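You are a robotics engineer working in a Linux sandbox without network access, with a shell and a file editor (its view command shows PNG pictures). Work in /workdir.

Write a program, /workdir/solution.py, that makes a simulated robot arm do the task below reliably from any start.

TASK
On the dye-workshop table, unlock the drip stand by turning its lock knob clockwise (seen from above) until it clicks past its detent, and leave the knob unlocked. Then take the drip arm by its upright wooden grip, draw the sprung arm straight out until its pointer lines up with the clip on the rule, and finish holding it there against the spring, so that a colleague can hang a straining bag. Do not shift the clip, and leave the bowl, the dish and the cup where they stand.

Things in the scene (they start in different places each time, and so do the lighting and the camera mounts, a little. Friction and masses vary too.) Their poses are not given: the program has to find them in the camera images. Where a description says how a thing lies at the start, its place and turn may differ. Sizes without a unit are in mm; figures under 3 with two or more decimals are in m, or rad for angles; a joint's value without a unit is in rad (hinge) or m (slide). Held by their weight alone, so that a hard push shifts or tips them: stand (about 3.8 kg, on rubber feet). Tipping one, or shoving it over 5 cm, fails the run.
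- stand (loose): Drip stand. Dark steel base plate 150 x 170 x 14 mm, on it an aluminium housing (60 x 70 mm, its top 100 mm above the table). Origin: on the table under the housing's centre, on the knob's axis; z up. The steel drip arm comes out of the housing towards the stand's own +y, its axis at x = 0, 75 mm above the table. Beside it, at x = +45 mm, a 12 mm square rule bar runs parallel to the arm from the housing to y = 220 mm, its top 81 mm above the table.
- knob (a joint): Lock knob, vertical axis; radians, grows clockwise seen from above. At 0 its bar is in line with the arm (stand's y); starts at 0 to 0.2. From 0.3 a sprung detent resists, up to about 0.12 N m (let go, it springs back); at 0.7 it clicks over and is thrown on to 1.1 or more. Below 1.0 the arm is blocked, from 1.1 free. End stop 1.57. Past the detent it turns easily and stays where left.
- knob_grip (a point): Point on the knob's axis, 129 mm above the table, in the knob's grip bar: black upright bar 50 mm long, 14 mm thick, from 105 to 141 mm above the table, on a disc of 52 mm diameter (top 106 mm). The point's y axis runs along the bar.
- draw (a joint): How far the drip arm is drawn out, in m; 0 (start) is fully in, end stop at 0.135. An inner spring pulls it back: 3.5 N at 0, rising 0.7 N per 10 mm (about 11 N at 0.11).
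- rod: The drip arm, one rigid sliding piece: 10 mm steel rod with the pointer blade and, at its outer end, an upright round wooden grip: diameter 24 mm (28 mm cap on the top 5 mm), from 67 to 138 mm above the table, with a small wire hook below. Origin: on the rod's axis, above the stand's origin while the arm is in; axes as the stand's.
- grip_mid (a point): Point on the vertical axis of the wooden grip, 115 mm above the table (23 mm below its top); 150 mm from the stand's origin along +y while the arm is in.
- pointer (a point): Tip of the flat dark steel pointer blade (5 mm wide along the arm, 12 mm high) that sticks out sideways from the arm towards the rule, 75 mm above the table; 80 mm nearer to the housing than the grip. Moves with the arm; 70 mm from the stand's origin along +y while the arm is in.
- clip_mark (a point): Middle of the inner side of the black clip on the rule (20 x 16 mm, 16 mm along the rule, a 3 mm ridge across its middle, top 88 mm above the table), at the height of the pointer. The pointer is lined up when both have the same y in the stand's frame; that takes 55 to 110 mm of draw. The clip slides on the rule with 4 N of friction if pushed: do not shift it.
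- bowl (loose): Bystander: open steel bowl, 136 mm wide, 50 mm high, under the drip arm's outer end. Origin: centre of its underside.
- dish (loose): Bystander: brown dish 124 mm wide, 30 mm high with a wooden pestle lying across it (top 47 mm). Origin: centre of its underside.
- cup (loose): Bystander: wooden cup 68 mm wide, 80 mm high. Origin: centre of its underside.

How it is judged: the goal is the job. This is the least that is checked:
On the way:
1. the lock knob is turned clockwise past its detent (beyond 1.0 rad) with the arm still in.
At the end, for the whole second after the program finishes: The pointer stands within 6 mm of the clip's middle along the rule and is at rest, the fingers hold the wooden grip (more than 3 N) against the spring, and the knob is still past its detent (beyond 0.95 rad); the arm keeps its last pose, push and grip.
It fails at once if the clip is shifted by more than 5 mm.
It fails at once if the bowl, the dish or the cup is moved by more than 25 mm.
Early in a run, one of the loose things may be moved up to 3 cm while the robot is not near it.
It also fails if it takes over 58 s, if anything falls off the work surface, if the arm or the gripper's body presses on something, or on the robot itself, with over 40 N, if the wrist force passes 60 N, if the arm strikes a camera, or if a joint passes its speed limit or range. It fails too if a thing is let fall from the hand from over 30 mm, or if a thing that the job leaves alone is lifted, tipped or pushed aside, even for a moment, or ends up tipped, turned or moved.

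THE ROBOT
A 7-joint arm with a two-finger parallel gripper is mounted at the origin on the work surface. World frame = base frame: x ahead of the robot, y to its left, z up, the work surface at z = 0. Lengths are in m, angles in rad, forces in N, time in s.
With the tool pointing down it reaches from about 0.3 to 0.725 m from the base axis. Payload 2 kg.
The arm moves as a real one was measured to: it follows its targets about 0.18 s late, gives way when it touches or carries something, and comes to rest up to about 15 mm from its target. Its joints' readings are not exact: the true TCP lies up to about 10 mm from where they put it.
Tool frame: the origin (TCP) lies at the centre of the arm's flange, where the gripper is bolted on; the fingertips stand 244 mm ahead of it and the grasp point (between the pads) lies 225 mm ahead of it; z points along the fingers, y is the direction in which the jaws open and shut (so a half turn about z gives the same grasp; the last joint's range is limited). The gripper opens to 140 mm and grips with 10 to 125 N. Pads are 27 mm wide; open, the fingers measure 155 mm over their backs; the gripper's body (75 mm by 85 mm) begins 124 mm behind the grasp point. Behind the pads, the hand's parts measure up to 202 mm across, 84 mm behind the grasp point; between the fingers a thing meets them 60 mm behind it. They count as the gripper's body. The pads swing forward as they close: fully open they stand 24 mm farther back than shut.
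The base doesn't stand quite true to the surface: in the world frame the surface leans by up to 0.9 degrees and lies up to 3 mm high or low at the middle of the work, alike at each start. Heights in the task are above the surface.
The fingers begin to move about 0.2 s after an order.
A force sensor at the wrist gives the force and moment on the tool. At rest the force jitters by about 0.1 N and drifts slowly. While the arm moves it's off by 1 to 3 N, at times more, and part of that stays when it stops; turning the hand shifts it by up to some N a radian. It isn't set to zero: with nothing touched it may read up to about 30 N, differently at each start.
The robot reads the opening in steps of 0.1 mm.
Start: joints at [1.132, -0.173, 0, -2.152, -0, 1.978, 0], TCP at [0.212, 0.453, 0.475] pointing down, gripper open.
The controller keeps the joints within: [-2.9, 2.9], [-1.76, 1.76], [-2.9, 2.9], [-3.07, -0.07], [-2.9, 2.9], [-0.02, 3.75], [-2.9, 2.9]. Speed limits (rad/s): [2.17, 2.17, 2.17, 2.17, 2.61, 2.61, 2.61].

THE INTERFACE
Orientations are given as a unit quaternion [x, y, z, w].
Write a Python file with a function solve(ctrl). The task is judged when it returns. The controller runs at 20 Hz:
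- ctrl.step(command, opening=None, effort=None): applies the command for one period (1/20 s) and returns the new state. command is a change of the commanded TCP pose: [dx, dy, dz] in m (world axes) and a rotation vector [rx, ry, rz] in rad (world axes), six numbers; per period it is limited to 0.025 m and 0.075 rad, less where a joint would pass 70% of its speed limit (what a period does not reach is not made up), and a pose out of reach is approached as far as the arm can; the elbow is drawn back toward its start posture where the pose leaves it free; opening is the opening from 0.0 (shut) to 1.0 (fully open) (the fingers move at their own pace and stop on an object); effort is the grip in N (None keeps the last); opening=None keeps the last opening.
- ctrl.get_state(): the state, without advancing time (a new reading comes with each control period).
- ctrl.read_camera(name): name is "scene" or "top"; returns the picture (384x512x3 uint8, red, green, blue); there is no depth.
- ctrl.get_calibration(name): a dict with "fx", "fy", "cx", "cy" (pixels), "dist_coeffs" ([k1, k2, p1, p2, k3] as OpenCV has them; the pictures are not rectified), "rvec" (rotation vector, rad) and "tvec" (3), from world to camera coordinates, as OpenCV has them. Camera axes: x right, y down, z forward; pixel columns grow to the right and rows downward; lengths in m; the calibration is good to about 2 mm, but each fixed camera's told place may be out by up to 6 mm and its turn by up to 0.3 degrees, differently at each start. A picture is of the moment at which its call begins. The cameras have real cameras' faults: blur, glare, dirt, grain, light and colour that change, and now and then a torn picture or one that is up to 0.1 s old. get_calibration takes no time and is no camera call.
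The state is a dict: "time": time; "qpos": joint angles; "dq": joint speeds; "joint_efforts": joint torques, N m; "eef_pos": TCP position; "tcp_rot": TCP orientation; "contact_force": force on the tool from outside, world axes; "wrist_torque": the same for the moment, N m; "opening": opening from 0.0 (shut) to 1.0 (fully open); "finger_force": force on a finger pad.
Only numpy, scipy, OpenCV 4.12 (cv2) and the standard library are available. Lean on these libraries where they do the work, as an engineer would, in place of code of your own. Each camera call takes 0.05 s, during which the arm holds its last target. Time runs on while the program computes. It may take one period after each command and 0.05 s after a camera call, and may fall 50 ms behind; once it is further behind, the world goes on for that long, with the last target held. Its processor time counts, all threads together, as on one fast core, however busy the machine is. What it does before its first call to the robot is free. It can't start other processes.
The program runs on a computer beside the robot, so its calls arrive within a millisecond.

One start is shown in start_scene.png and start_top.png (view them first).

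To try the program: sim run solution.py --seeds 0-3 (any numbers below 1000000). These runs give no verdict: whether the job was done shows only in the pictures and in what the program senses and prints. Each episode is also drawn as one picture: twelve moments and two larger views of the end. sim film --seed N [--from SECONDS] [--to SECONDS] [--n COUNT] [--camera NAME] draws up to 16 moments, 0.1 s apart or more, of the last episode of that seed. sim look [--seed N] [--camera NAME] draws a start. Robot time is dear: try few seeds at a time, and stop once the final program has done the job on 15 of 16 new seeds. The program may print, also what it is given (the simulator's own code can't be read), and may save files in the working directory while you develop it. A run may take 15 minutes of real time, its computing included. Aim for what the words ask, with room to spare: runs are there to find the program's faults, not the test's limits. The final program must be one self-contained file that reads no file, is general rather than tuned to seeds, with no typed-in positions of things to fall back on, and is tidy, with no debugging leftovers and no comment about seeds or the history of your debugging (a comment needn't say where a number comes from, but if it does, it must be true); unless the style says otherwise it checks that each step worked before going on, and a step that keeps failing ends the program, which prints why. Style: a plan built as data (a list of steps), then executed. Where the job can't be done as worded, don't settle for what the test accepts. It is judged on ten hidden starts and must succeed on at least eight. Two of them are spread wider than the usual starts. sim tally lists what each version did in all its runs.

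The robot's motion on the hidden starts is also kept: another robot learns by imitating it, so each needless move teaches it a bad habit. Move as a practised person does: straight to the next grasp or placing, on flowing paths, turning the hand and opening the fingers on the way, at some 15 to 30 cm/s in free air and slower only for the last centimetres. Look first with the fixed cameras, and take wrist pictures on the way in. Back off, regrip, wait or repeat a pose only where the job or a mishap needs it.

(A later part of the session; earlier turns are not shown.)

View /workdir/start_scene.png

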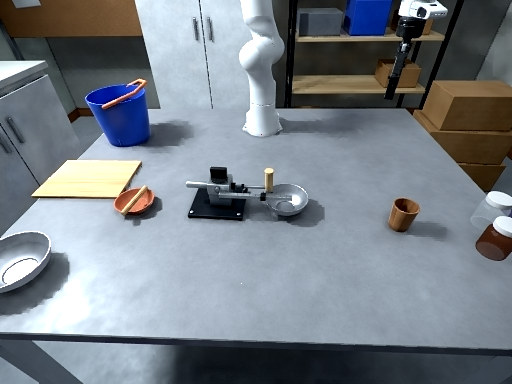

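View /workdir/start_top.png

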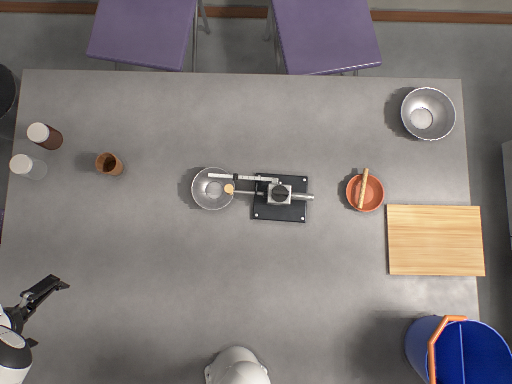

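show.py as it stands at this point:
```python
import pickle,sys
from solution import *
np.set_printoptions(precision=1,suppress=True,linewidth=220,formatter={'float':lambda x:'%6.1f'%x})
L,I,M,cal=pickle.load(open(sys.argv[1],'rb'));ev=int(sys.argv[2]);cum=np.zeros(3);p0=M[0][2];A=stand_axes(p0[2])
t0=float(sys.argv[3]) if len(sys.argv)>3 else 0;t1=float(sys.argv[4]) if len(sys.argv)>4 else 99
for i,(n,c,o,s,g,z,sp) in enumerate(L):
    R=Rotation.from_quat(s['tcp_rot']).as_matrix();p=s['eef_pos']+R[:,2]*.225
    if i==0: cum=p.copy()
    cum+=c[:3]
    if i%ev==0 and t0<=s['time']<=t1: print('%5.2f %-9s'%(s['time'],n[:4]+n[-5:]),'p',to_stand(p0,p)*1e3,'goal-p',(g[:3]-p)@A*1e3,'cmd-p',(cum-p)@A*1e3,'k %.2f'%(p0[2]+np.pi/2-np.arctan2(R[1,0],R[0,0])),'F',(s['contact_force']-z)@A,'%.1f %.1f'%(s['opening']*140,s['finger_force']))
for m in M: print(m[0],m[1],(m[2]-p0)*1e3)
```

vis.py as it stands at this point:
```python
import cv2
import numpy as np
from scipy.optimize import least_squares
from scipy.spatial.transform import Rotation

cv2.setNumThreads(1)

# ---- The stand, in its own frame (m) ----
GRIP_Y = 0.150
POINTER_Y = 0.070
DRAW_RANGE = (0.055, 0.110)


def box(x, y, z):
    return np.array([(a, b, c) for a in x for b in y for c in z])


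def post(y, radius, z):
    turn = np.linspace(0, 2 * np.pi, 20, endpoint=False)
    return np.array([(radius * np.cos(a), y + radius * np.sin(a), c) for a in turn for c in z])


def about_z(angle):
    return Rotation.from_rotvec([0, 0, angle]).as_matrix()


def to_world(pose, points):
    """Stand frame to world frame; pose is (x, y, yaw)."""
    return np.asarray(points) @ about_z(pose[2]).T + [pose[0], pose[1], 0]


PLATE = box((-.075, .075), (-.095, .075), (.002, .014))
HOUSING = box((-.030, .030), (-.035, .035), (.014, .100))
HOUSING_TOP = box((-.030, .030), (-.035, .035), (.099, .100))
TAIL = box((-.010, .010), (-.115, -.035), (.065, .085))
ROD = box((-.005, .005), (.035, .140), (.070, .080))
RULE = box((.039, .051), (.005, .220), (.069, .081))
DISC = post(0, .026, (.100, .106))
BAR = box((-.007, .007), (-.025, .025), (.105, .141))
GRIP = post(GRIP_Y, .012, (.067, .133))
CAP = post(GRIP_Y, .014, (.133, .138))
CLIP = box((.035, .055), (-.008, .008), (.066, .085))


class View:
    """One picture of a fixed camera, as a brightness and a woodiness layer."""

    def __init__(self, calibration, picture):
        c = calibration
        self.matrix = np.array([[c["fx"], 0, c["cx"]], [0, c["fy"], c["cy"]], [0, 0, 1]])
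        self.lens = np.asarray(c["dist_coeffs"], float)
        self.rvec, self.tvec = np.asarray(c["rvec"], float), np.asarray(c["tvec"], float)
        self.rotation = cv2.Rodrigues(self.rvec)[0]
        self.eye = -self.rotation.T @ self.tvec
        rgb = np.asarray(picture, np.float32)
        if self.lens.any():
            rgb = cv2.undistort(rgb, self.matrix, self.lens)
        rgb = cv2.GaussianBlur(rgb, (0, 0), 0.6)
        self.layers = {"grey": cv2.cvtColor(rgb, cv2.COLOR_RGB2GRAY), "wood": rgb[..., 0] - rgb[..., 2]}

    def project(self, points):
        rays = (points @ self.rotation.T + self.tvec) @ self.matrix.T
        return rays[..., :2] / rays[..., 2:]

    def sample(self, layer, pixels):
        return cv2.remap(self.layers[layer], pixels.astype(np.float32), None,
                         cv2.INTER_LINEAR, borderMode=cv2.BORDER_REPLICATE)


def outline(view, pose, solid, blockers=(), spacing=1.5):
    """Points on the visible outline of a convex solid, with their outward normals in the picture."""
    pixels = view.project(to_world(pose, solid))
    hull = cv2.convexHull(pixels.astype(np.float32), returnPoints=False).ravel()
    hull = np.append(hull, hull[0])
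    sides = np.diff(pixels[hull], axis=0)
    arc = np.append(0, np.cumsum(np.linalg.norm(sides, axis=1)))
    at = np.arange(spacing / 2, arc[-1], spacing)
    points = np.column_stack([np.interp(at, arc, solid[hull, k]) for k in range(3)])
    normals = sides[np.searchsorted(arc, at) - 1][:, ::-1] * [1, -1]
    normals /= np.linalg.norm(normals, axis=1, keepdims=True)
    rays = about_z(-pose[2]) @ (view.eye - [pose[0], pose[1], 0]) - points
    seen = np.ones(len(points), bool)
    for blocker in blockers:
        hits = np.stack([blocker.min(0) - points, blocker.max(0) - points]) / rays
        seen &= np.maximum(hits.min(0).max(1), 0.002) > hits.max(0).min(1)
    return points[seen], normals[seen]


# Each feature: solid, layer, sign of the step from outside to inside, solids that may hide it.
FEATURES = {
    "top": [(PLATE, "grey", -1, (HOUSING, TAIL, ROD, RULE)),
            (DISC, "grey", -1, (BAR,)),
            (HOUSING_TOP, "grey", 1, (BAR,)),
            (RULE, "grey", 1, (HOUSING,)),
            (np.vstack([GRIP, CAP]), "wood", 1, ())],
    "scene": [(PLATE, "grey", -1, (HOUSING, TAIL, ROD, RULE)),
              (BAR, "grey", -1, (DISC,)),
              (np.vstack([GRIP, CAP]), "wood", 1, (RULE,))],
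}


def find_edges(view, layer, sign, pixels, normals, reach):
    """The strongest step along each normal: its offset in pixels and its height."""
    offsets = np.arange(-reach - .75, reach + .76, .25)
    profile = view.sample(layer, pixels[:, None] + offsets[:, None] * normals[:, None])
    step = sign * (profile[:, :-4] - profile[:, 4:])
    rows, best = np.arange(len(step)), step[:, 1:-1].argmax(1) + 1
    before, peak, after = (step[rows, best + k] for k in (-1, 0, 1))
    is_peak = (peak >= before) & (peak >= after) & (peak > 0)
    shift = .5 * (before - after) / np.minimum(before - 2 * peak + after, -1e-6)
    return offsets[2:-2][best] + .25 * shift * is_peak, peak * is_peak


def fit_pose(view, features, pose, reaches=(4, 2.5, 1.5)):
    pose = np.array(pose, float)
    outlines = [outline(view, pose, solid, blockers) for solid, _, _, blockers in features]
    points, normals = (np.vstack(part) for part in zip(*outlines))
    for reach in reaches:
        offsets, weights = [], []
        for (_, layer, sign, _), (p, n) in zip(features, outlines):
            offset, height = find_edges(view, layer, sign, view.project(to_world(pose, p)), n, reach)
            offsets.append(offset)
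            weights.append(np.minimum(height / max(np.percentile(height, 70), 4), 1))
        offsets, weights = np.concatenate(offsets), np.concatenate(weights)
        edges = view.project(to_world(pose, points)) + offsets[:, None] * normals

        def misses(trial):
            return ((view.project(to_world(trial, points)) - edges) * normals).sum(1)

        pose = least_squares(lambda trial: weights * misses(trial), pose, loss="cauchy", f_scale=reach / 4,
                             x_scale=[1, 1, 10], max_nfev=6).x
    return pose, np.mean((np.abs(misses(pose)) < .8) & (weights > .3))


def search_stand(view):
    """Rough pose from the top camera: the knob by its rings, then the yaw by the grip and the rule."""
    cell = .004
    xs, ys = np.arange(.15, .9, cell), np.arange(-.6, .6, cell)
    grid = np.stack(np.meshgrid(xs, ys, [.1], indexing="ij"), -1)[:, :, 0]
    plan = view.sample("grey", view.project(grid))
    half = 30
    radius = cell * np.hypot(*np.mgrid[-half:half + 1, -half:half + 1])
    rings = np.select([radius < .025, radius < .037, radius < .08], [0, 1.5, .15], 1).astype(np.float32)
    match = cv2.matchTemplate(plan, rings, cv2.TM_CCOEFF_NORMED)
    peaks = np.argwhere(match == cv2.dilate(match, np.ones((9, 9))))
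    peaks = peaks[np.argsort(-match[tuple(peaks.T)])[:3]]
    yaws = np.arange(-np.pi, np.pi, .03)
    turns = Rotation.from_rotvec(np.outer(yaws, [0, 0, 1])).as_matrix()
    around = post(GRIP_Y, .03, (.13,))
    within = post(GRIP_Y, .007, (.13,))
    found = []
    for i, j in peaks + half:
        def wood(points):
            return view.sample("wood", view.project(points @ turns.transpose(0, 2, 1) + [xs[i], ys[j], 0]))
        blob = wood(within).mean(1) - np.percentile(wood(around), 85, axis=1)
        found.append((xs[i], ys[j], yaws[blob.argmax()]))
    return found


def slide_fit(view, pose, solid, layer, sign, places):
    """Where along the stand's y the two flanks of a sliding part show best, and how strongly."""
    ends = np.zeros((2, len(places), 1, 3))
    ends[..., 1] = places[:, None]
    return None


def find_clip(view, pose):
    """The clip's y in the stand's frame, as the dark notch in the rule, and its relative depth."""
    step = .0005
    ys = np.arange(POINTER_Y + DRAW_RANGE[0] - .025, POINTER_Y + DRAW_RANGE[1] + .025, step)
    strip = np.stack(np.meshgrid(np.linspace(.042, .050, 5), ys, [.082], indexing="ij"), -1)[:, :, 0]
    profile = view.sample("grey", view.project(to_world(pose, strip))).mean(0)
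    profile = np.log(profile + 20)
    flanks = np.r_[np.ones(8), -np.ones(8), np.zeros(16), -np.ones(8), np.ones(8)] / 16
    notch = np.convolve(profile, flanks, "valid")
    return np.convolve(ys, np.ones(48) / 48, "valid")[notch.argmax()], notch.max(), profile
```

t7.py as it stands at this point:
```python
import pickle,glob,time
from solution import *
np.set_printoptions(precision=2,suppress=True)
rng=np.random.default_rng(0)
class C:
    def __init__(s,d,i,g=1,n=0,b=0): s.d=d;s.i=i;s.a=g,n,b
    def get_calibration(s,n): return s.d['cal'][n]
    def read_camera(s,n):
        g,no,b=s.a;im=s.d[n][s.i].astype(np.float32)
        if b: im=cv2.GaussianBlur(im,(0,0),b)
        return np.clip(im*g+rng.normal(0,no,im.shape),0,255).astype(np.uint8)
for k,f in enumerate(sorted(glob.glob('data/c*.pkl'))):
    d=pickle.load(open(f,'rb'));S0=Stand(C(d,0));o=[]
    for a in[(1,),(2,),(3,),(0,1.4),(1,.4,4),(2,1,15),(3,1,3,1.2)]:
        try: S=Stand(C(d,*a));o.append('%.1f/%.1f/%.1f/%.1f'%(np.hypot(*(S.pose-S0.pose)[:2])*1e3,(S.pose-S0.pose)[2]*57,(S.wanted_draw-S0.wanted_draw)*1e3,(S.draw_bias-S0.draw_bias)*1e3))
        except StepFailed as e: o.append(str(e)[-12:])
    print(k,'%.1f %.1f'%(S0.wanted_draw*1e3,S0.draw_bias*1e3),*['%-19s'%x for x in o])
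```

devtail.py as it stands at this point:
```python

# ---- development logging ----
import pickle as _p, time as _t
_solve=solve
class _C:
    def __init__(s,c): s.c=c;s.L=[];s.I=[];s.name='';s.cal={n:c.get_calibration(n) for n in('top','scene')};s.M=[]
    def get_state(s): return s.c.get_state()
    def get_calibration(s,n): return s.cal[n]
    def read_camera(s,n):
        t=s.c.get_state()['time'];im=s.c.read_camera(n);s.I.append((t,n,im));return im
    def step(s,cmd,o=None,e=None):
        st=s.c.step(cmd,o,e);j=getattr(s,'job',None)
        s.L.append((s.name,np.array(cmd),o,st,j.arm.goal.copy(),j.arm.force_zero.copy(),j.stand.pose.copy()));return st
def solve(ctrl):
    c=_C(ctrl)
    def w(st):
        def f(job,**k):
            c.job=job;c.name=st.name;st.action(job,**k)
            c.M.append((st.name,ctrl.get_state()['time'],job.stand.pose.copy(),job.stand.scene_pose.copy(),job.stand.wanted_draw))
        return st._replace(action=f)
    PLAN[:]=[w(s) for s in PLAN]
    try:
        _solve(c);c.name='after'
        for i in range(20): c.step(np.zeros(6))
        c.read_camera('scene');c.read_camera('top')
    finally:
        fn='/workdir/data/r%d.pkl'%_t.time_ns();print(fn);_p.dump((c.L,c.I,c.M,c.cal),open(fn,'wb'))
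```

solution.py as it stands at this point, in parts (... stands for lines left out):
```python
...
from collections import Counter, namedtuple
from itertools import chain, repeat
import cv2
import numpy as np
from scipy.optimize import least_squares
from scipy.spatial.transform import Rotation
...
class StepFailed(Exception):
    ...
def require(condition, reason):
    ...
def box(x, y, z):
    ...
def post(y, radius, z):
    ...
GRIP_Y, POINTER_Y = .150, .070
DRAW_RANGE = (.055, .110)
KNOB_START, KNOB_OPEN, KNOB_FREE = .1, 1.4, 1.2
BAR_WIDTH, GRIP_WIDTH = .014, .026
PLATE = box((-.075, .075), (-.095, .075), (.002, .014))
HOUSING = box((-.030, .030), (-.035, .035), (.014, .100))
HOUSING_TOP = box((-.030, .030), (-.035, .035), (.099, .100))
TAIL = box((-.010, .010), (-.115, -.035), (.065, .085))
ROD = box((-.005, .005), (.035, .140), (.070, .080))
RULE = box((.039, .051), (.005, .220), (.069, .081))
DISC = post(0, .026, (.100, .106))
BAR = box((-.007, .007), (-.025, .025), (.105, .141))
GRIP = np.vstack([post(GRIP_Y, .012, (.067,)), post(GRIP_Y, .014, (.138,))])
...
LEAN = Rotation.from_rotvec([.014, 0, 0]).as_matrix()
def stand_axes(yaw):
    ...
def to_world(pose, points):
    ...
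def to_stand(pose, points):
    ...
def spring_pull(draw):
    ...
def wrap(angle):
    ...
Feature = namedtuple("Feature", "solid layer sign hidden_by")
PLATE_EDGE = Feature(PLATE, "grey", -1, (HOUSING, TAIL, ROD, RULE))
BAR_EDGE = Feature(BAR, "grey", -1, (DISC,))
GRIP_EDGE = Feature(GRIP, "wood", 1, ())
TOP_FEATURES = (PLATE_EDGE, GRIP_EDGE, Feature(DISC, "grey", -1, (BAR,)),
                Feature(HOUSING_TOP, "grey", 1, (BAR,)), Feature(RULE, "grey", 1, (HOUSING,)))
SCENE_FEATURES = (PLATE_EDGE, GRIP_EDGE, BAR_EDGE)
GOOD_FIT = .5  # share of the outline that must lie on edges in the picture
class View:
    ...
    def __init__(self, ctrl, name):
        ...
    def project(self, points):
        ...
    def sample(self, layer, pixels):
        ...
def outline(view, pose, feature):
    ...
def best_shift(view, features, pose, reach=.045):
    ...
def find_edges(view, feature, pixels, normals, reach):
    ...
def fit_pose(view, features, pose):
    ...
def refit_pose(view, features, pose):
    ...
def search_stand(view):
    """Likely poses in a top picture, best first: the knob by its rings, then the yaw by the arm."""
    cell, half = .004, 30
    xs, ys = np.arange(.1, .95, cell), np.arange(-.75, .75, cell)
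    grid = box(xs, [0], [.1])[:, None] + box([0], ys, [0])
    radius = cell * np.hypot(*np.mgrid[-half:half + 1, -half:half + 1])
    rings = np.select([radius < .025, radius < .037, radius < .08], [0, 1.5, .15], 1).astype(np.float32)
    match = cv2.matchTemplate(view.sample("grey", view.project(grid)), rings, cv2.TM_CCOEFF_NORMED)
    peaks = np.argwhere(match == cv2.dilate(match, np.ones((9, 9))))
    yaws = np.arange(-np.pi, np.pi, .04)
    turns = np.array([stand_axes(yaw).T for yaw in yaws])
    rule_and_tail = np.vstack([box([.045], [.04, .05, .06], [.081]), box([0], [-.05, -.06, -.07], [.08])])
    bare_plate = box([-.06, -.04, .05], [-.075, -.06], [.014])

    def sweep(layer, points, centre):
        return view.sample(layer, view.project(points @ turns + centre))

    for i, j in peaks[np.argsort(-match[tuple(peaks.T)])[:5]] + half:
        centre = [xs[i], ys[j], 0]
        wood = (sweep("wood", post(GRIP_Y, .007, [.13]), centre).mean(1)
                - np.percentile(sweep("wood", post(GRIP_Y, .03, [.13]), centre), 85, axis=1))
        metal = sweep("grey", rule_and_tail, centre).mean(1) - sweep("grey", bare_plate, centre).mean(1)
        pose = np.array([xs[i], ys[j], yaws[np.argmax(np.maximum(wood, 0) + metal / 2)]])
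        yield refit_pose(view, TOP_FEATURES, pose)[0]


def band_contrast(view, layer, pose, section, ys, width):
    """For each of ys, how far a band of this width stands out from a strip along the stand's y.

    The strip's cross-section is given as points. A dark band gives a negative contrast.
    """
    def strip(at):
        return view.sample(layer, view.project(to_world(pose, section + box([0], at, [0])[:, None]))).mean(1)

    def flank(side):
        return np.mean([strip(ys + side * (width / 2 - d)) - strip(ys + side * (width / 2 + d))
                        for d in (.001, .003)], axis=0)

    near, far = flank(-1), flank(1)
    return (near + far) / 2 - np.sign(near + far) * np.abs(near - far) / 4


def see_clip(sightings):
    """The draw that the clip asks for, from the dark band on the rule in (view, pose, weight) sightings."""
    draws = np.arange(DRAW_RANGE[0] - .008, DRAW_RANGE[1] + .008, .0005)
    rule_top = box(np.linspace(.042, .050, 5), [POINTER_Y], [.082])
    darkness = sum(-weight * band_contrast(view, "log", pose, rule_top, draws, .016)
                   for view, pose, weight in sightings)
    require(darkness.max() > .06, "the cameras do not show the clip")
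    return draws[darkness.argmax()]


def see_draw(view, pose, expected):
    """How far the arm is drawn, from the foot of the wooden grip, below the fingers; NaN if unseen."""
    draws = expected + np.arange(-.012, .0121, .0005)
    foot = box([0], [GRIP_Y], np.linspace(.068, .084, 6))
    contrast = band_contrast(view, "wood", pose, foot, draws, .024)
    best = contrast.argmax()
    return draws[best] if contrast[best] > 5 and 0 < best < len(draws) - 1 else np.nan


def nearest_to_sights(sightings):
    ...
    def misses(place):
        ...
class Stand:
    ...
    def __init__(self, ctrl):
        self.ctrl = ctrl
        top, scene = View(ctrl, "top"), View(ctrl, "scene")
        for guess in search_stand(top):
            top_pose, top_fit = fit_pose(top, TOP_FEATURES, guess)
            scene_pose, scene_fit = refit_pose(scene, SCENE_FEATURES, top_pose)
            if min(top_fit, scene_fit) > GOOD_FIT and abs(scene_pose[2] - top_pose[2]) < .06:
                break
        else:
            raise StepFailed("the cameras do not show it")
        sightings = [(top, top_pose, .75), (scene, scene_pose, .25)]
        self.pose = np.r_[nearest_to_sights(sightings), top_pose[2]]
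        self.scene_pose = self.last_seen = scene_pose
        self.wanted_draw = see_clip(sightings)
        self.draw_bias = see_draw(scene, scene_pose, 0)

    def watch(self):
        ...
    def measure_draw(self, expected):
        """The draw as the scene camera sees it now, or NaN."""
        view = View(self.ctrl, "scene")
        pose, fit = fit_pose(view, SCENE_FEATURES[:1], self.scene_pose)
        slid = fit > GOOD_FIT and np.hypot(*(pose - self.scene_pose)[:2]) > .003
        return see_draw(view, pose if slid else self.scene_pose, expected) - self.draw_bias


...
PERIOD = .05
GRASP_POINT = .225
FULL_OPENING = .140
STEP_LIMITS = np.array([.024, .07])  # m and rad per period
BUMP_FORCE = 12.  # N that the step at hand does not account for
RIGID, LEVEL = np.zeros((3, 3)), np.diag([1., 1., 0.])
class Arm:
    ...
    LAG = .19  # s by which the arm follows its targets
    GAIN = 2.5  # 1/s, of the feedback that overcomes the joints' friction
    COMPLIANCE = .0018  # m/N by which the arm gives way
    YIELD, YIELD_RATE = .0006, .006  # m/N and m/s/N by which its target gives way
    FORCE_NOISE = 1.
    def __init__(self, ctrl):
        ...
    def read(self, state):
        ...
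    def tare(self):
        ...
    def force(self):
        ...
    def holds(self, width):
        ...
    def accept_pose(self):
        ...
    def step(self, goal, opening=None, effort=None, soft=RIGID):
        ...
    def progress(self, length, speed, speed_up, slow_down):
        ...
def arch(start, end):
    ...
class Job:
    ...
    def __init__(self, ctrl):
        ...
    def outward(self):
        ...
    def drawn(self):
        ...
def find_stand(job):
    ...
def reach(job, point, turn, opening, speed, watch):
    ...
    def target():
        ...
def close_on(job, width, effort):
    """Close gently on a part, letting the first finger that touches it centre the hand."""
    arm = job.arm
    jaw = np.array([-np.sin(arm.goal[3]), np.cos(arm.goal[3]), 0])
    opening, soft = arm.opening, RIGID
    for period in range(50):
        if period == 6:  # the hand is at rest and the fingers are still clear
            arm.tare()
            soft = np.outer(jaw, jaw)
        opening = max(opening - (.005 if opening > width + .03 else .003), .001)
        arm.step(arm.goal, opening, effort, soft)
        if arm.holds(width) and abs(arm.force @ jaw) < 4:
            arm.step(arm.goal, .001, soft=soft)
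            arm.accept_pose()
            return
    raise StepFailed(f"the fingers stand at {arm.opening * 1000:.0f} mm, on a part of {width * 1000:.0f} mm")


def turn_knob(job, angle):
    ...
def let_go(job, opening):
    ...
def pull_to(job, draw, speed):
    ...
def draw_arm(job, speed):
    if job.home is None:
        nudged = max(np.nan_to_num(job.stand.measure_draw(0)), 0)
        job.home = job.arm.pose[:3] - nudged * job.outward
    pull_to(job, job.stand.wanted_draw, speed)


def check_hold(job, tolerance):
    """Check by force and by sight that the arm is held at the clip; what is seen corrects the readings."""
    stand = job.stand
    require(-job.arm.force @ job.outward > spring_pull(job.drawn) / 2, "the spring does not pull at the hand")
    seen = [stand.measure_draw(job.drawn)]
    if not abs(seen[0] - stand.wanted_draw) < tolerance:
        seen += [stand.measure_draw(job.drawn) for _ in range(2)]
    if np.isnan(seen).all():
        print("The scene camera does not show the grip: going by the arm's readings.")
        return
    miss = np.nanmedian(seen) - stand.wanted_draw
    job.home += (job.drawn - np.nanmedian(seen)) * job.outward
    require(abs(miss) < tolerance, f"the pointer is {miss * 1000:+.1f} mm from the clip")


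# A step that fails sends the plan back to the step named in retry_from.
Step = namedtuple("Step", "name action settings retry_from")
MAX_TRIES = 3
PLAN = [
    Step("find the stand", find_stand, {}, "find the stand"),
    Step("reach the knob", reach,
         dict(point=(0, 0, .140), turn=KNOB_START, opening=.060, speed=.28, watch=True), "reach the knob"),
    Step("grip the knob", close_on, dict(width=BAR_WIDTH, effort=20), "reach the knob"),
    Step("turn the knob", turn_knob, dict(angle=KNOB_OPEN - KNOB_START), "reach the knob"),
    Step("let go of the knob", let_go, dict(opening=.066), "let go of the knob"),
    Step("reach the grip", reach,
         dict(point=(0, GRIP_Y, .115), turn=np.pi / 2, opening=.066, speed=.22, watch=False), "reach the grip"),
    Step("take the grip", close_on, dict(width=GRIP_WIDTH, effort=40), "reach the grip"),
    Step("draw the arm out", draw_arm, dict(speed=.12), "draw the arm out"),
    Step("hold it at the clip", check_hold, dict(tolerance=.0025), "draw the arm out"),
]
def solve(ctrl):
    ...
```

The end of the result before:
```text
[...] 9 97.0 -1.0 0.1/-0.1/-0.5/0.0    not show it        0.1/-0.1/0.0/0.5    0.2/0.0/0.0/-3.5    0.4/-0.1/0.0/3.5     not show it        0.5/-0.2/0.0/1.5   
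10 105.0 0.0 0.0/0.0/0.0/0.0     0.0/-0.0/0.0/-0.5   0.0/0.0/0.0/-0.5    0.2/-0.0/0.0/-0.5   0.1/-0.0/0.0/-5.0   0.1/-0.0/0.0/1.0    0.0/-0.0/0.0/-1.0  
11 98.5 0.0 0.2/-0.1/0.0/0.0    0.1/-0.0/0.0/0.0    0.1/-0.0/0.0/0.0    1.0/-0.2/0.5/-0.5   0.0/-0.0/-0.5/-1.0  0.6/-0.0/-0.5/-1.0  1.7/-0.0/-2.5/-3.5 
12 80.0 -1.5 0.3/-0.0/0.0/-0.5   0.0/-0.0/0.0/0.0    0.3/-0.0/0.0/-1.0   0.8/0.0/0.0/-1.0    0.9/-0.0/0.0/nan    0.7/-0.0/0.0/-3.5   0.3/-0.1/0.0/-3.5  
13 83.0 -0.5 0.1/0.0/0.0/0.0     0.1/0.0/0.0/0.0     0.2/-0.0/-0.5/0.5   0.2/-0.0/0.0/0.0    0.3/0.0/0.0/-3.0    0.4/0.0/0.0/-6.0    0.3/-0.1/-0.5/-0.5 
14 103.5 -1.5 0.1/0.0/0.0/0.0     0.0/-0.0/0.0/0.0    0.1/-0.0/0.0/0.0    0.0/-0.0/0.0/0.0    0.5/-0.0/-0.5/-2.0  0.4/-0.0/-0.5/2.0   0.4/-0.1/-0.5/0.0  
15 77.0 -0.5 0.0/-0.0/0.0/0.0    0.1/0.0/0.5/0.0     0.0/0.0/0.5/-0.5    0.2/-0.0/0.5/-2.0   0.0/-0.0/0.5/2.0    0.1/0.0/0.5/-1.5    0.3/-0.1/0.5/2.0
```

```bash
cd /workdir; python3 - <<'E'
s=open('solution.py').read()
def rep(a,b):
    global s
    assert a in s,a
    s=s.replace(a,b)
rep('''    match = cv2.matchTemplate(view.sample("grey", view.project(grid)), rings, cv2.TM_CCOEFF_NORMED)
''','''    plan = view.sample("grey", view.project(grid))
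    inner = np.s_[half - 11:-half + 11]  # the rings of the knob and the housing alone
    match = (cv2.matchTemplate(plan, rings, cv2.TM_CCOEFF_NORMED)
             + cv2.matchTemplate(plan[inner, inner], rings[inner, inner], cv2.TM_CCOEFF_NORMED))
''')
rep('''def band_contrast(view, layer, pose, section, ys, width):''','''def band_contrast(view, layer, pose, section, ys, width, depth):''')
rep('''    The strip's cross-section is given as points. A dark band gives a negative contrast.''','''    The strip's cross-section is given as points. Each of the band's edges is judged over `depth`
    to either side. A dark band gives a negative contrast.''')
rep("for d in (.001, .003)]","for d in np.arange(.001, depth, .002)]")
rep("draws, .016)","draws, .016, .004)");rep("draws, .024)","draws, .024, .010)")
rep("np.linspace(.068, .084, 6)","np.linspace(.066, .090, 10)")
rep('''        self.draw_bias = see_draw(scene, scene_pose, 0)
''','')
rep(" - self.draw_bias","")
rep('''        nudged = max(np.nan_to_num(job.stand.measure_draw(0)), 0)
        job.home = job.arm.pose[:3] - nudged * job.outward
''','''        # The grip was taken with less force than the spring's preload, so the drip arm is fully in.
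        job.home = job.arm.pose[:3]
''')
rep("abs(arm.force @ jaw) < 4:","abs(arm.force @ jaw) < spring_pull(0) - 1:")
a=s.index("    seen = [stand.measure_draw");b=s.index("# A step that fails")
s=s[:a]+'''    seen = [stand.measure_draw(job.drawn) for _ in range(5)]
    if np.isnan(seen).sum() > 2 or np.nanstd(seen) > tolerance:
        print("The scene camera does not show the grip clearly: going by the arm's readings.")
        return
    draw = np.nanmedian(seen)
    print("DEV", stand.wanted_draw, job.drawn, np.round(seen, 4))
    if abs(draw - stand.wanted_draw) > tolerance:
        job.home = job.home + (job.drawn - draw) / 2 * job.outward
        raise StepFailed(f"the pointer is {(draw - stand.wanted_draw) * 1000:+.1f} mm from the clip")


'''+s[b:]
rep("tolerance=.0025","tolerance=.003")
open('solution.py','w').write(s)
t=open('t7.py').read()
t=t.replace("(S.draw_bias-S0.draw_bias)*1e3","S.measure_draw(0)*1e3").replace("S0.draw_bias*1e3","S0.measure_draw(0)*1e3")
open('t7.py','w').write(t)
E
OMP_NUM_THREADS=1 python3 t7.py
sed -i "s/s.L.append((s.name,np.array(cmd),o,st,j.arm.goal.copy()/s.L.append((s.name,np.array(cmd),o,st,j.arm.goal.copy()/" devtail.py
cat solution.py devtail.py > dev.py; mkdir -p old; mv data/r* old/; sim run dev.py --seeds 1-4; python3 show.py $(ls data/r*|tail -1) 3
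```

```text
0 100.5 1.0 0.1/-0.0/0.0/1.0    0.1/-0.0/0.0/1.0    0.1/0.0/0.0/1.0     0.2/-0.0/0.0/-1.5   0.1/0.0/0.5/1.5     0.1/0.0/0.5/1.0     0.2/-0.2/0.0/1.5   
1 108.5 1.0 0.0/0.0/0.0/1.0     0.0/0.0/0.0/1.0     0.1/0.0/0.0/0.5     0.3/0.0/0.0/-6.5    0.1/-0.0/0.0/1.5    0.3/0.1/0.0/0.5     0.2/-0.1/0.5/0.5   
2 65.0 -1.0 0.1/0.0/0.0/-1.0    0.3/0.0/-0.5/0.0    0.3/-0.0/0.0/-1.0   0.2/-0.0/-0.5/-1.0  0.2/-0.0/0.0/-1.0   0.2/0.0/-0.5/-0.5   0.7/-0.1/-0.5/-1.5 
3 79.0 0.0 0.1/0.0/0.0/0.0     0.1/-0.0/-0.5/0.0   0.1/-0.0/-0.5/0.5   0.3/0.0/-0.5/0.5    0.1/-0.0/-0.5/-2.5  0.3/0.0/-0.5/3.0    0.3/-0.1/-0.5/1.0  
4 78.5 0.5 0.1/0.0/0.0/1.5     0.1/-0.0/0.0/1.5    0.1/0.0/0.0/0.5     0.3/-0.0/0.5/1.0    0.2/0.0/0.0/2.0     0.2/0.0/0.0/4.5     0.3/-0.0/0.0/0.5   
5 74.5 0.5 0.0/-0.0/0.0/0.5    0.0/0.0/0.0/0.5     0.0/0.0/0.0/0.5     0.0/0.0/0.0/0.0     0.1/-0.0/0.5/1.0    0.2/0.0/0.5/1.5     0.7/0.1/0.0/-4.5   
6 98.0 1.5 0.0/0.0/0.5/1.5     0.1/0.0/0.5/2.0     0.1/0.1/0.5/2.0     0.1/0.0/0.0/0.5     0.1/-0.0/0.5/0.0    0.2/0.1/0.5/1.0     0.4/-0.0/1.0/1.0   
7 85.5 0.5 0.0/0.0/0.0/0.5     0.0/-0.0/0.0/0.5    0.1/0.0/0.0/0.5     0.0/-0.0/0.0/0.5    0.1/0.0/0.0/0.5     0.1/-0.1/0.0/0.0    0.1/-0.1/0.0/0.5   
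8 80.0 -0.5 0.0/0.0/0.0/-0.5    0.0/0.0/0.0/-0.5    0.0/0.0/0.0/-0.5    0.7/-0.0/0.0/0.5    0.1/0.0/0.0/-0.5    0.3/-0.0/0.0/-1.5   0.9/-0.1/-0.5/-1.5 
9 97.0 0.0 0.1/-0.1/-0.5/0.5   0.1/-0.1/0.0/0.5    0.1/-0.1/0.0/0.0    0.1/0.0/0.0/-2.5    0.3/-0.1/0.0/0.0    0.3/-0.0/-0.5/0.0   0.4/-0.1/0.0/0.5   
10 105.0 -0.5 0.1/-0.0/0.0/-0.5   0.0/-0.0/0.0/-0.5   0.0/0.0/0.0/1.5     0.2/-0.0/0.0/-0.5   0.3/0.0/0.0/-0.5    0.1/0.0/0.5/-0.5    0.1/-0.1/0.0/-1.0  
11 98.5 0.0 0.0/-0.1/0.0/0.0    0.1/-0.0/0.0/0.0    0.1/-0.0/0.0/0.0    0.9/-0.1/0.5/-0.5   0.6/-0.1/-1.0/-1.5  0.1/-0.1/0.0/-2.0   1.4/-0.0/-1.5/-1.5 
12 80.0 -2.5 0.0/0.0/0.0/-2.5    0.1/0.0/0.0/-2.5    0.3/-0.0/0.0/-3.0   0.8/0.0/0.0/-4.0    1.0/-0.0/0.0/-5.5   0.5/0.0/-0.5/-3.0   0.5/-0.1/0.0/-3.5  
13 83.0 -0.5 0.1/0.0/0.0/0.0     0.1/0.0/0.0/-1.0    0.2/-0.0/-0.5/-0.5  0.2/-0.0/0.0/-0.5   0.3/0.0/0.0/-1.0    0.3/0.0/0.0/-1.0    0.6/-0.2/-0.5/-1.0 
14 103.5 -2.0 0.1/0.0/0.0/-1.5    0.0/-0.0/0.0/-2.0   0.1/-0.0/0.0/-2.0   0.0/-0.0/0.0/-2.0   0.4/-0.0/-0.5/-5.0  0.3/-0.0/0.0/-3.5   0.7/-0.1/-1.0/-2.5 
15 77.0 0.0 0.0/-0.0/0.0/0.0    0.1/0.0/0.5/0.0     0.0/0.0/0.5/0.0     0.2/-0.0/0.5/0.0    0.2/-0.0/0.0/-1.0   0.1/0.0/0.5/-2.0    0.3/-0.1/0.5/0.0   
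seed 1: ran (13.0 s)
  peaks (forces smoothed over 0.04 s; joint_speed as a share of its limit): {'wrist_N': 9.11, 'joint_speed': 0.44}
  printed:
    DEV 0.07900000000000003 0.07976196861168633 [0.0793 0.0793 0.0793 0.0793 0.0793]
    Done: the knob is unlocked and the drip arm is held at the clip.
    /workdir/data/r1799223228584106332.pkl
seed 2: ran (13.9 s)
  peaks (forces smoothed over 0.04 s; joint_speed as a share of its limit): {'wrist_N': 10.6, 'joint_speed': 0.44}
  printed:
    DEV 0.10050000000000005 0.10083688592217564 [0.0998 0.0998 0.0998 0.0998 0.0998]
    Done: the knob is unlocked and the drip arm is held at the clip.
    /workdir/data/r1799223229007161094.pkl
seed 3: ran (14.05 s)
  peaks (forces smoothed over 0.04 s; joint_speed as a share of its limit): {'wrist_N': 11.14, 'joint_speed': 0.44}
  printed:
    DEV 0.10850000000000005 0.1091249547214743 [0.1091 0.1091 0.1091 0.1091 0.1091]
    Done: the knob is unlocked and the drip arm is held at the clip.
    /workdir/data/r1799223228231086705.pkl
seed 4: ran (13.5 s)
  peaks (forces smoothed over 0.04 s; joint_speed as a share of its limit): {'wrist_N': 8.82, 'joint_speed': 0.44}
  printed:
    DEV 0.07450000000000002 0.07430341743833568 [0.0748 0.0748 0.0748 0.0748 0.0748]
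    Done: the knob is unlocked and the drip arm is held at the clip.
    /workdir/data/r1799223227479121555.pkl
seed 1 drawn, picture: /workdir/pics/film_23_1.png
seed 2 drawn, picture: /workdir/pics/film_23_2.png
seed 3 drawn, picture: /workdir/pics/film_23_3.png
seed 4 drawn, picture: /workdir/pics/film_23_4.png
4 run
 0.15 reac knob p [-380.4  518.9  244.5] goal-p [   0.0    0.0    0.0] cmd-p [   0.1   -0.1    0.0] k 0.41 F [  -0.1    0.0   -0.0] 140.0 0.0
 0.30 reac knob p [-380.4  518.9  244.5] goal-p [   2.0   -2.8    0.0] cmd-p [   4.5   -6.1    0.1] k 0.41 F [  -0.1   -0.0   -0.1] 140.0 0.0
 0.45 reac knob p [-377.2  517.5  244.5] goal-p [  10.0  -16.5    0.3] cmd-p [  16.1  -25.1    0.4] k 0.42 F [  -0.8    0.4   -0.6] 105.2 0.0
 0.65 reac knob p [-355.9  500.1  243.5] goal-p [  10.1  -28.1    1.7] cmd-p [  23.5  -48.7    2.0] k 0.42 F [  -0.4    0.8   -0.2] 60.3 0.0
 0.80 reac knob p [-330.3  471.0  243.9] goal-p [  17.5  -44.1    1.7] cmd-p [  23.6  -61.0    2.5] k 0.41 F [  -0.9    1.2    1.3] 60.0 0.0
 0.95 reac knob p [-300.5  429.4  246.2] goal-p [  12.6  -36.3   -0.4] cmd-p [  15.0  -55.9    0.6] k 0.39 F [   0.4    0.0    0.3] 60.0 0.0
 1.15 reac knob p [-272.5  379.7  248.9] goal-p [  17.8  -31.8   -3.2] cmd-p [  16.7  -52.0   -3.0] k 0.35 F [  -0.9   -0.1    1.5] 60.0 0.0
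 1.30 reac knob p [-250.7  342.5  248.3] goal-p [  20.9  -28.4   -3.0] cmd-p [  17.1  -46.8   -4.1] k 0.32 F [   0.2   -1.5   -0.3] 60.0 0.0
 1.50 reac knob p [-224.4  298.0  245.8] goal-p [  27.7  -29.0   -1.9] cmd-p [  23.9  -46.0   -3.9] k 0.29 F [  -0.1    0.2   -0.8] 60.0 0.0
 1.65 reac knob p [-202.5  262.0  243.6] goal-p [  30.7  -26.9   -1.4] cmd-p [  27.8  -41.3   -3.8] k 0.27 F [   0.1    0.2   -0.1] 60.0 0.0
 1.85 reac knob p [-176.8  218.3  240.4] goal-p [  38.0  -28.2   -1.7] cmd-p [  38.7  -40.7   -4.4] k 0.24 F [  -0.4    0.3   -0.6] 60.0 0.0
 2.00 reac knob p [-153.7  187.9  237.7] goal-p [  39.7  -31.5   -3.0] cmd-p [  45.4  -41.9   -5.7] k 0.22 F [  -1.8    1.3   -0.5] 60.0 0.0
 2.20 reac knob p [-113.7  138.9  232.8] goal-p [  24.3  -16.0   -3.6] cmd-p [  40.7  -33.4   -8.6] k 0.19 F [   0.9   -0.5   -0.7] 60.0 0.0
 2.35 reac knob p [ -88.2  109.1  226.7] goal-p [  31.2  -30.5   -8.8] cmd-p [  45.5  -38.7  -13.5] k 0.17 F [  -0.2    1.4    0.4] 60.0 0.0
 2.50 reac knob p [ -60.5   77.0  217.7] goal-p [  26.4  -29.7  -12.6] cmd-p [  41.5  -35.3  -18.7] k 0.16 F [   0.1   -0.4    0.3] 60.0 0.0
 2.70 reac knob p [ -30.3   40.6  199.8] goal-p [  19.2  -24.9  -18.6] cmd-p [  32.8  -26.9  -26.3] k 0.14 F [  -0.3   -0.2    0.5] 60.0 0.0
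 2.85 reac knob p [ -12.4   18.0  180.4] goal-p [   9.7  -14.0  -18.6] cmd-p [  21.5  -13.2  -24.9] k 0.12 F [  -0.1   -0.3    0.1] 60.0 0.0
 3.00 reac knob p [  -2.6    3.8  159.2] goal-p [   2.3   -3.2  -11.5] cmd-p [  13.5   -1.7  -15.1] k 0.11 F [   0.7   -1.1    0.0] 60.0 0.0
 3.15 reac knob p [   1.3   -0.5  143.8] goal-p [  -1.4    0.5   -2.6] cmd-p [   9.5    2.4   -3.2] k 0.10 F [   0.9   -0.4   -0.4] 60.0 0.0
 3.30 reac knob p [   2.7    0.6  138.3] goal-p [  -2.7   -0.6    1.7] cmd-p [   7.4    1.6    3.1] k 0.09 F [   0.4   -0.3   -0.4] 60.0 0.0
 3.45 grip knob p [   4.2    2.0  138.4] goal-p [  -4.2   -2.0    1.6] cmd-p [   4.7   -0.3    3.9] k 0.09 F [  -0.1    0.1    0.0] 60.0 0.0
 3.60 grip knob p [   5.3    2.2  138.5] goal-p [  -5.3   -2.2    1.5] cmd-p [   1.9   -1.3    4.4] k 0.09 F [   0.1   -0.1    0.5] 50.3 0.0
 3.75 grip knob p [   5.1    2.1  137.7] goal-p [  -5.1   -2.1    2.3] cmd-p [   1.9   -2.1    5.8] k 0.10 F [  -0.3    0.1   -0.1] 37.1 0.0
 3.90 grip knob p [   5.2    2.1  137.6] goal-p [  -5.2   -2.1    2.4] cmd-p [   1.8   -3.1    6.8] k 0.10 F [  -0.2    0.0   -0.1] 28.1 0.0
 4.05 grip knob p [   2.1    2.3  138.0] goal-p [  -2.1   -2.3    2.0] cmd-p [   3.1   -4.1    7.3] k 0.10 F [  -2.0    0.0   -1.0] 19.2 1.0
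 4.20 grip knob p [  -0.1    2.4  138.2] goal-p [   0.1   -2.4    1.8] cmd-p [   3.6   -5.0    7.8] k 0.10 F [  -3.3    0.5   -1.1] 13.1 21.4
 4.35 grip knob p [  -0.1    2.3  138.3] goal-p [   0.1   -2.3    1.7] cmd-p [   1.9   -5.6    8.4] k 0.10 F [  -2.4    0.8   -2.3] 13.1 21.3
 4.50 turn knob p [  -0.2    2.3  138.3] goal-p [   0.0    0.0   -0.0] cmd-p [   1.2   -5.2    8.6] k 0.09 F [  -1.8    1.4   -2.6] 13.1 21.3
 4.65 turn knob p [  -0.1    2.3  138.3] goal-p [  -0.0    0.1   -0.0] cmd-p [   0.4   -4.6    8.6] k 0.10 F [  -1.5    0.7   -2.9] 13.1 21.2
 4.80 turn knob p [   0.7    2.2  138.3] goal-p [  -0.9    0.2   -0.0] cmd-p [  -0.7   -4.4    8.5] k 0.18 F [  -0.8    1.2   -4.1] 13.1 21.1
 4.95 turn knob p [   2.1    1.9  138.3] goal-p [  -2.2    0.5   -0.1] cmd-p [  -1.9   -4.1    8.5] k 0.32 F [  -0.2    0.5   -6.1] 13.1 20.9
 5.10 turn knob p [   3.5    1.3  138.3] goal-p [  -3.7    1.0   -0.1] cmd-p [  -3.4   -3.5    8.5] k 0.47 F [   1.5   -0.6   -7.4] 13.1 20.2
 5.25 turn knob p [   5.0    0.4  138.3] goal-p [  -5.2    1.9   -0.1] cmd-p [  -4.7   -2.7    8.4] k 0.64 F [   2.1    0.0   -7.3] 13.1 20.0
 5.40 turn knob p [   6.4   -0.8  138.4] goal-p [  -6.5    3.1   -0.1] cmd-p [  -4.9   -1.5    8.4] k 0.81 F [   2.0   -0.0   -8.2] 13.1 20.0
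 5.55 turn knob p [   7.5   -2.2  138.4] goal-p [  -7.7    4.5   -0.1] cmd-p [  -4.9   -0.8    8.4] k 0.98 F [   2.0   -1.3   -7.9] 13.1 20.1
 5.70 turn knob p [   8.4   -3.7  138.4] goal-p [  -8.6    6.1   -0.1] cmd-p [  -4.5    0.4    8.4] k 1.15 F [   3.0   -1.7   -7.7] 13.1 19.9
 5.85 turn knob p [   8.8   -5.2  138.4] goal-p [  -9.0    7.5   -0.1] cmd-p [  -2.8    0.3    8.4] k 1.29 F [   2.2   -2.3   -7.0] 13.1 19.9
 6.00 turn knob p [   9.1   -6.1  138.3] goal-p [  -9.2    8.4   -0.0] cmd-p [  -2.2    0.2    8.5] k 1.37 F [   1.5   -1.5   -4.4] 13.1 20.1
 6.15 let  knob p [   9.2   -6.4  138.3] goal-p [  -9.4    8.8    0.0] cmd-p [  -2.7    0.7    8.6] k 1.40 F [   0.2   -0.8   -2.8] 13.1 20.3
 6.30 let  knob p [   9.3   -6.2  138.3] goal-p [  -9.4    8.5   -0.0] cmd-p [  -2.8    0.4    8.6] k 1.41 F [   0.1   -0.7   -0.7] 23.0 0.0
 6.45 reac grip p [   9.9   -3.8  139.8] goal-p [  -0.6   -2.4   -0.7] cmd-p [  -3.4   -2.1    9.5] k 1.41 F [  -0.3   -0.2    0.1] 60.4 0.0
 6.60 reac grip p [   9.8   -2.7  142.7] goal-p [  -0.6   -2.7    6.1] cmd-p [  -3.7   -2.5   20.2] k 1.41 F [  -0.8   -0.8   -1.0] 66.0 0.0
 6.75 reac grip p [   9.4   -2.1  152.6] goal-p [  -0.7    3.5   19.3] cmd-p [  -4.3    6.7   34.6] k 1.42 F [   0.5   -0.4   -1.5] 66.0 0.0
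 6.90 reac grip p [   9.3    5.7  174.1] goal-p [  -2.0   16.5   21.9] cmd-p [  -6.0   22.7   33.1] k 1.43 F [  -0.5   -1.6   -0.2] 66.0 0.0
 7.05 reac grip p [   8.3   26.7  198.5] goal-p [  -3.1   26.0    9.1] cmd-p [  -7.5   32.5   15.3] k 1.45 F [  -0.2   -0.6    0.6] 66.0 0.0
 7.20 reac grip p [   5.9   57.5  211.5] goal-p [  -3.0   27.8   -6.7] cmd-p [  -7.8   32.6   -6.0] k 1.47 F [  -0.3   -1.0    1.0] 66.0 0.0
 7.35 reac grip p [   3.3   90.4  209.7] goal-p [  -2.5   22.9  -20.9] cmd-p [  -7.5   23.6  -25.2] k 1.49 F [  -1.2    0.4    0.7] 66.0 0.0
 7.50 reac grip p [  -1.6  116.7  194.8] goal-p [   1.2   14.5  -29.3] cmd-p [  -3.3   10.4  -36.6] k 1.51 F [   0.0    0.6    0.7] 66.0 0.0
 7.65 reac grip p [  -3.6  130.9  168.8] goal-p [   2.6    8.2  -25.5] cmd-p [  -0.8    1.4  -33.7] k 1.54 F [  -0.6   -0.1    0.2] 66.0 0.0
 7.80 reac grip p [  -3.7  134.9  141.7] goal-p [   2.5    6.5  -14.5] cmd-p [   0.4   -0.5  -21.3] k 1.55 F [  -1.0   -0.1   -0.3] 66.0 0.0
 7.95 reac grip p [  -2.8  135.3  123.0] goal-p [   1.6    6.6   -4.6] cmd-p [   0.4    1.3   -8.7] k 1.57 F [  -1.0   -0.6   -1.1] 66.0 0.0
 8.10 reac grip p [  -1.7  136.6  115.4] goal-p [   0.5    5.2   -0.1] cmd-p [  -0.3    2.2   -1.5] k 1.57 F [  -0.0   -0.5    0.0] 66.0 0.0
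 8.25 take grip p [  -1.3  139.0  114.8] goal-p [   0.1    2.8    0.2] cmd-p [  -0.5    1.4   -0.3] k 1.57 F [  -0.6   -0.1   -0.5] 66.0 0.0
 8.40 take grip p [  -1.5  141.1  114.8] goal-p [   0.3    0.7    0.2] cmd-p [  -0.3    0.1   -0.2] k 1.57 F [  -0.2   -0.2   -0.4] 66.0 0.0
 8.55 take grip p [  -1.6  142.2  114.8] goal-p [   0.4   -0.4    0.2] cmd-p [  -0.1   -0.9   -0.1] k 1.57 F [  -0.1   -0.0   -0.2] 51.3 0.0
 8.70 take grip p [  -1.7  142.5  114.8] goal-p [   0.4   -0.7    0.2] cmd-p [   0.1   -1.2    0.0] k 1.57 F [  -0.2   -0.2    0.1] 42.1 0.0
 8.85 take grip p [  -1.7  142.6  114.8] goal-p [   0.5   -0.8    0.2] cmd-p [   0.3   -1.3    0.1] k 1.57 F [  -0.2   -0.1   -0.0] 33.1 0.0
 9.00 take grip p [  -1.6  143.4  114.9] goal-p [   0.4   -1.6    0.1] cmd-p [   0.4   -2.1    0.1] k 1.57 F [  -1.1    0.3    1.5] 25.8 38.9
 9.15 drawm out p [  -1.6  143.5  114.9] goal-p [   0.0    0.5   -0.0] cmd-p [  -0.0    4.9    0.8] k 1.57 F [  -0.6   -1.5    1.3] 25.8 38.9
 9.30 drawm out p [  -1.6  143.8  114.9] goal-p [   0.1    7.8   -0.0] cmd-p [   0.1   17.4    0.7] k 1.57 F [   0.2   -4.2    0.9] 25.8 39.0
 9.45 drawm out p [  -1.7  149.1  115.0] goal-p [   0.1   18.8   -0.1] cmd-p [   0.2   32.3    0.7] k 1.57 F [   2.0   -5.3   -1.6] 25.8 39.0
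 9.60 drawm out p [  -1.6  164.0  114.9] goal-p [   0.0   21.9   -0.0] cmd-p [   2.6   39.2   -1.4] k 1.57 F [   2.8   -7.2   -2.1] 25.8 39.1
 9.75 drawm out p [  -1.2  183.6  114.7] goal-p [  -0.4   20.2    0.2] cmd-p [   2.8   41.5   -0.8] k 1.57 F [  -0.0   -7.7    0.8] 25.8 39.3
 9.90 drawm out p [  -1.2  203.0  114.6] goal-p [  -0.4   17.9    0.3] cmd-p [   2.4   41.4   -0.8] k 1.57 F [   0.2   -8.6    0.4] 25.8 39.4
10.05 drawm out p [  -1.2  219.4  114.5] goal-p [  -0.4   14.7    0.4] cmd-p [   2.3   38.8   -0.7] k 1.57 F [   0.2   -9.0    1.2] 25.8 39.4
10.20 drawm out p [  -1.2  231.2  114.4] goal-p [  -0.4   10.2    0.5] cmd-p [   2.3   34.5   -0.5] k 1.57 F [  -0.4  -10.1    0.8] 25.8 39.5
10.35 drawm out p [  -1.2  238.0  114.4] goal-p [  -0.4    5.8    0.5] cmd-p [   2.3   30.7   -0.5] k 1.57 F [  -0.5  -10.0    0.7] 25.8 39.5
10.50 drawm out p [  -1.2  240.7  114.3] goal-p [  -0.4    3.2    0.6] cmd-p [   2.3   29.4   -0.4] k 1.57 F [  -0.7  -10.2    0.9] 25.8 39.5
10.65 drawm out p [  -1.2  241.6  114.3] goal-p [  -0.4    2.3    0.6] cmd-p [   2.3   29.6   -0.4] k 1.57 F [  -0.4  -10.4    0.7] 25.8 39.5
10.80 drawm out p [  -1.2  242.5  114.3] goal-p [  -0.4    1.4    0.6] cmd-p [   2.3   29.5   -0.4] k 1.57 F [  -0.5  -10.5    1.1] 25.8 39.5
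10.95 drawm out p [  -1.2  243.3  114.3] goal-p [  -0.4    0.6    0.6] cmd-p [   2.3   29.1   -0.3] k 1.57 F [  -0.4  -10.8    0.9] 25.8 39.5
11.10 drawm out p [  -1.2  243.9  114.3] goal-p [  -0.4   -0.0    0.6] cmd-p [   2.3   28.6   -0.3] k 1.57 F [  -0.5  -10.5    0.8] 25.8 39.5
11.25 drawm out p [  -1.2  244.2  114.3] goal-p [  -0.4   -0.3    0.6] cmd-p [   2.3   28.3   -0.3] k 1.57 F [  -0.6  -10.5    0.7] 25.8 39.5
11.65 afteafter p [  -1.2  244.4  114.3] goal-p [  -0.4   -0.5    0.6] cmd-p [   2.3   28.1   -0.3] k 1.57 F [  -0.6  -10.9    1.2] 25.8 39.5
11.80 afteafter p [  -1.2  244.5  114.3] goal-p [  -0.3   -0.6    0.6] cmd-p [   2.3   28.0   -0.3] k 1.57 F [  -0.5  -10.5    1.0] 25.8 39.5
11.95 afteafter p [  -1.2  244.5  114.3] goal-p [  -0.4   -0.6    0.6] cmd-p [   2.3   27.9   -0.3] k 1.57 F [  -0.3  -10.8    1.2] 25.8 39.5
12.10 afteafter p [  -1.2  244.5  114.3] goal-p [  -0.4   -0.6    0.6] cmd-p [   2.3   28.0   -0.3] k 1.57 F [  -0.1  -10.7    1.0] 25.8 39.5
12.25 afteafter p [  -1.2  244.5  114.3] goal-p [  -0.4   -0.7    0.6] cmd-p [   2.3   27.9   -0.3] k 1.57 F [  -0.2  -10.6    1.0] 25.8 39.5
12.40 afteafter p [  -1.2  244.5  114.3] goal-p [  -0.4   -0.6    0.6] cmd-p [   2.3   28.0   -0.3] k 1.57 F [  -0.2  -10.7    1.0] 25.8 39.5
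find the stand 0.1 [   0.0    0.0    0.0]
reach the knob 3.3 [   0.0    0.0    0.0]
grip the knob 4.4 [   0.0    0.0    0.0]
turn the knob 6.05 [  -1.4   -8.1    0.0]
let go of the knob 6.3 [  -1.4   -8.1    0.0]
reach the grip 8.2 [  -1.4   -8.1    0.0]
take the grip 9.0 [  -1.4   -8.1    0.0]
draw the arm out 11.25 [  -1.4   -8.1    0.0]
hold it at the clip 11.5 [  -1.4   -8.1    0.0]
```

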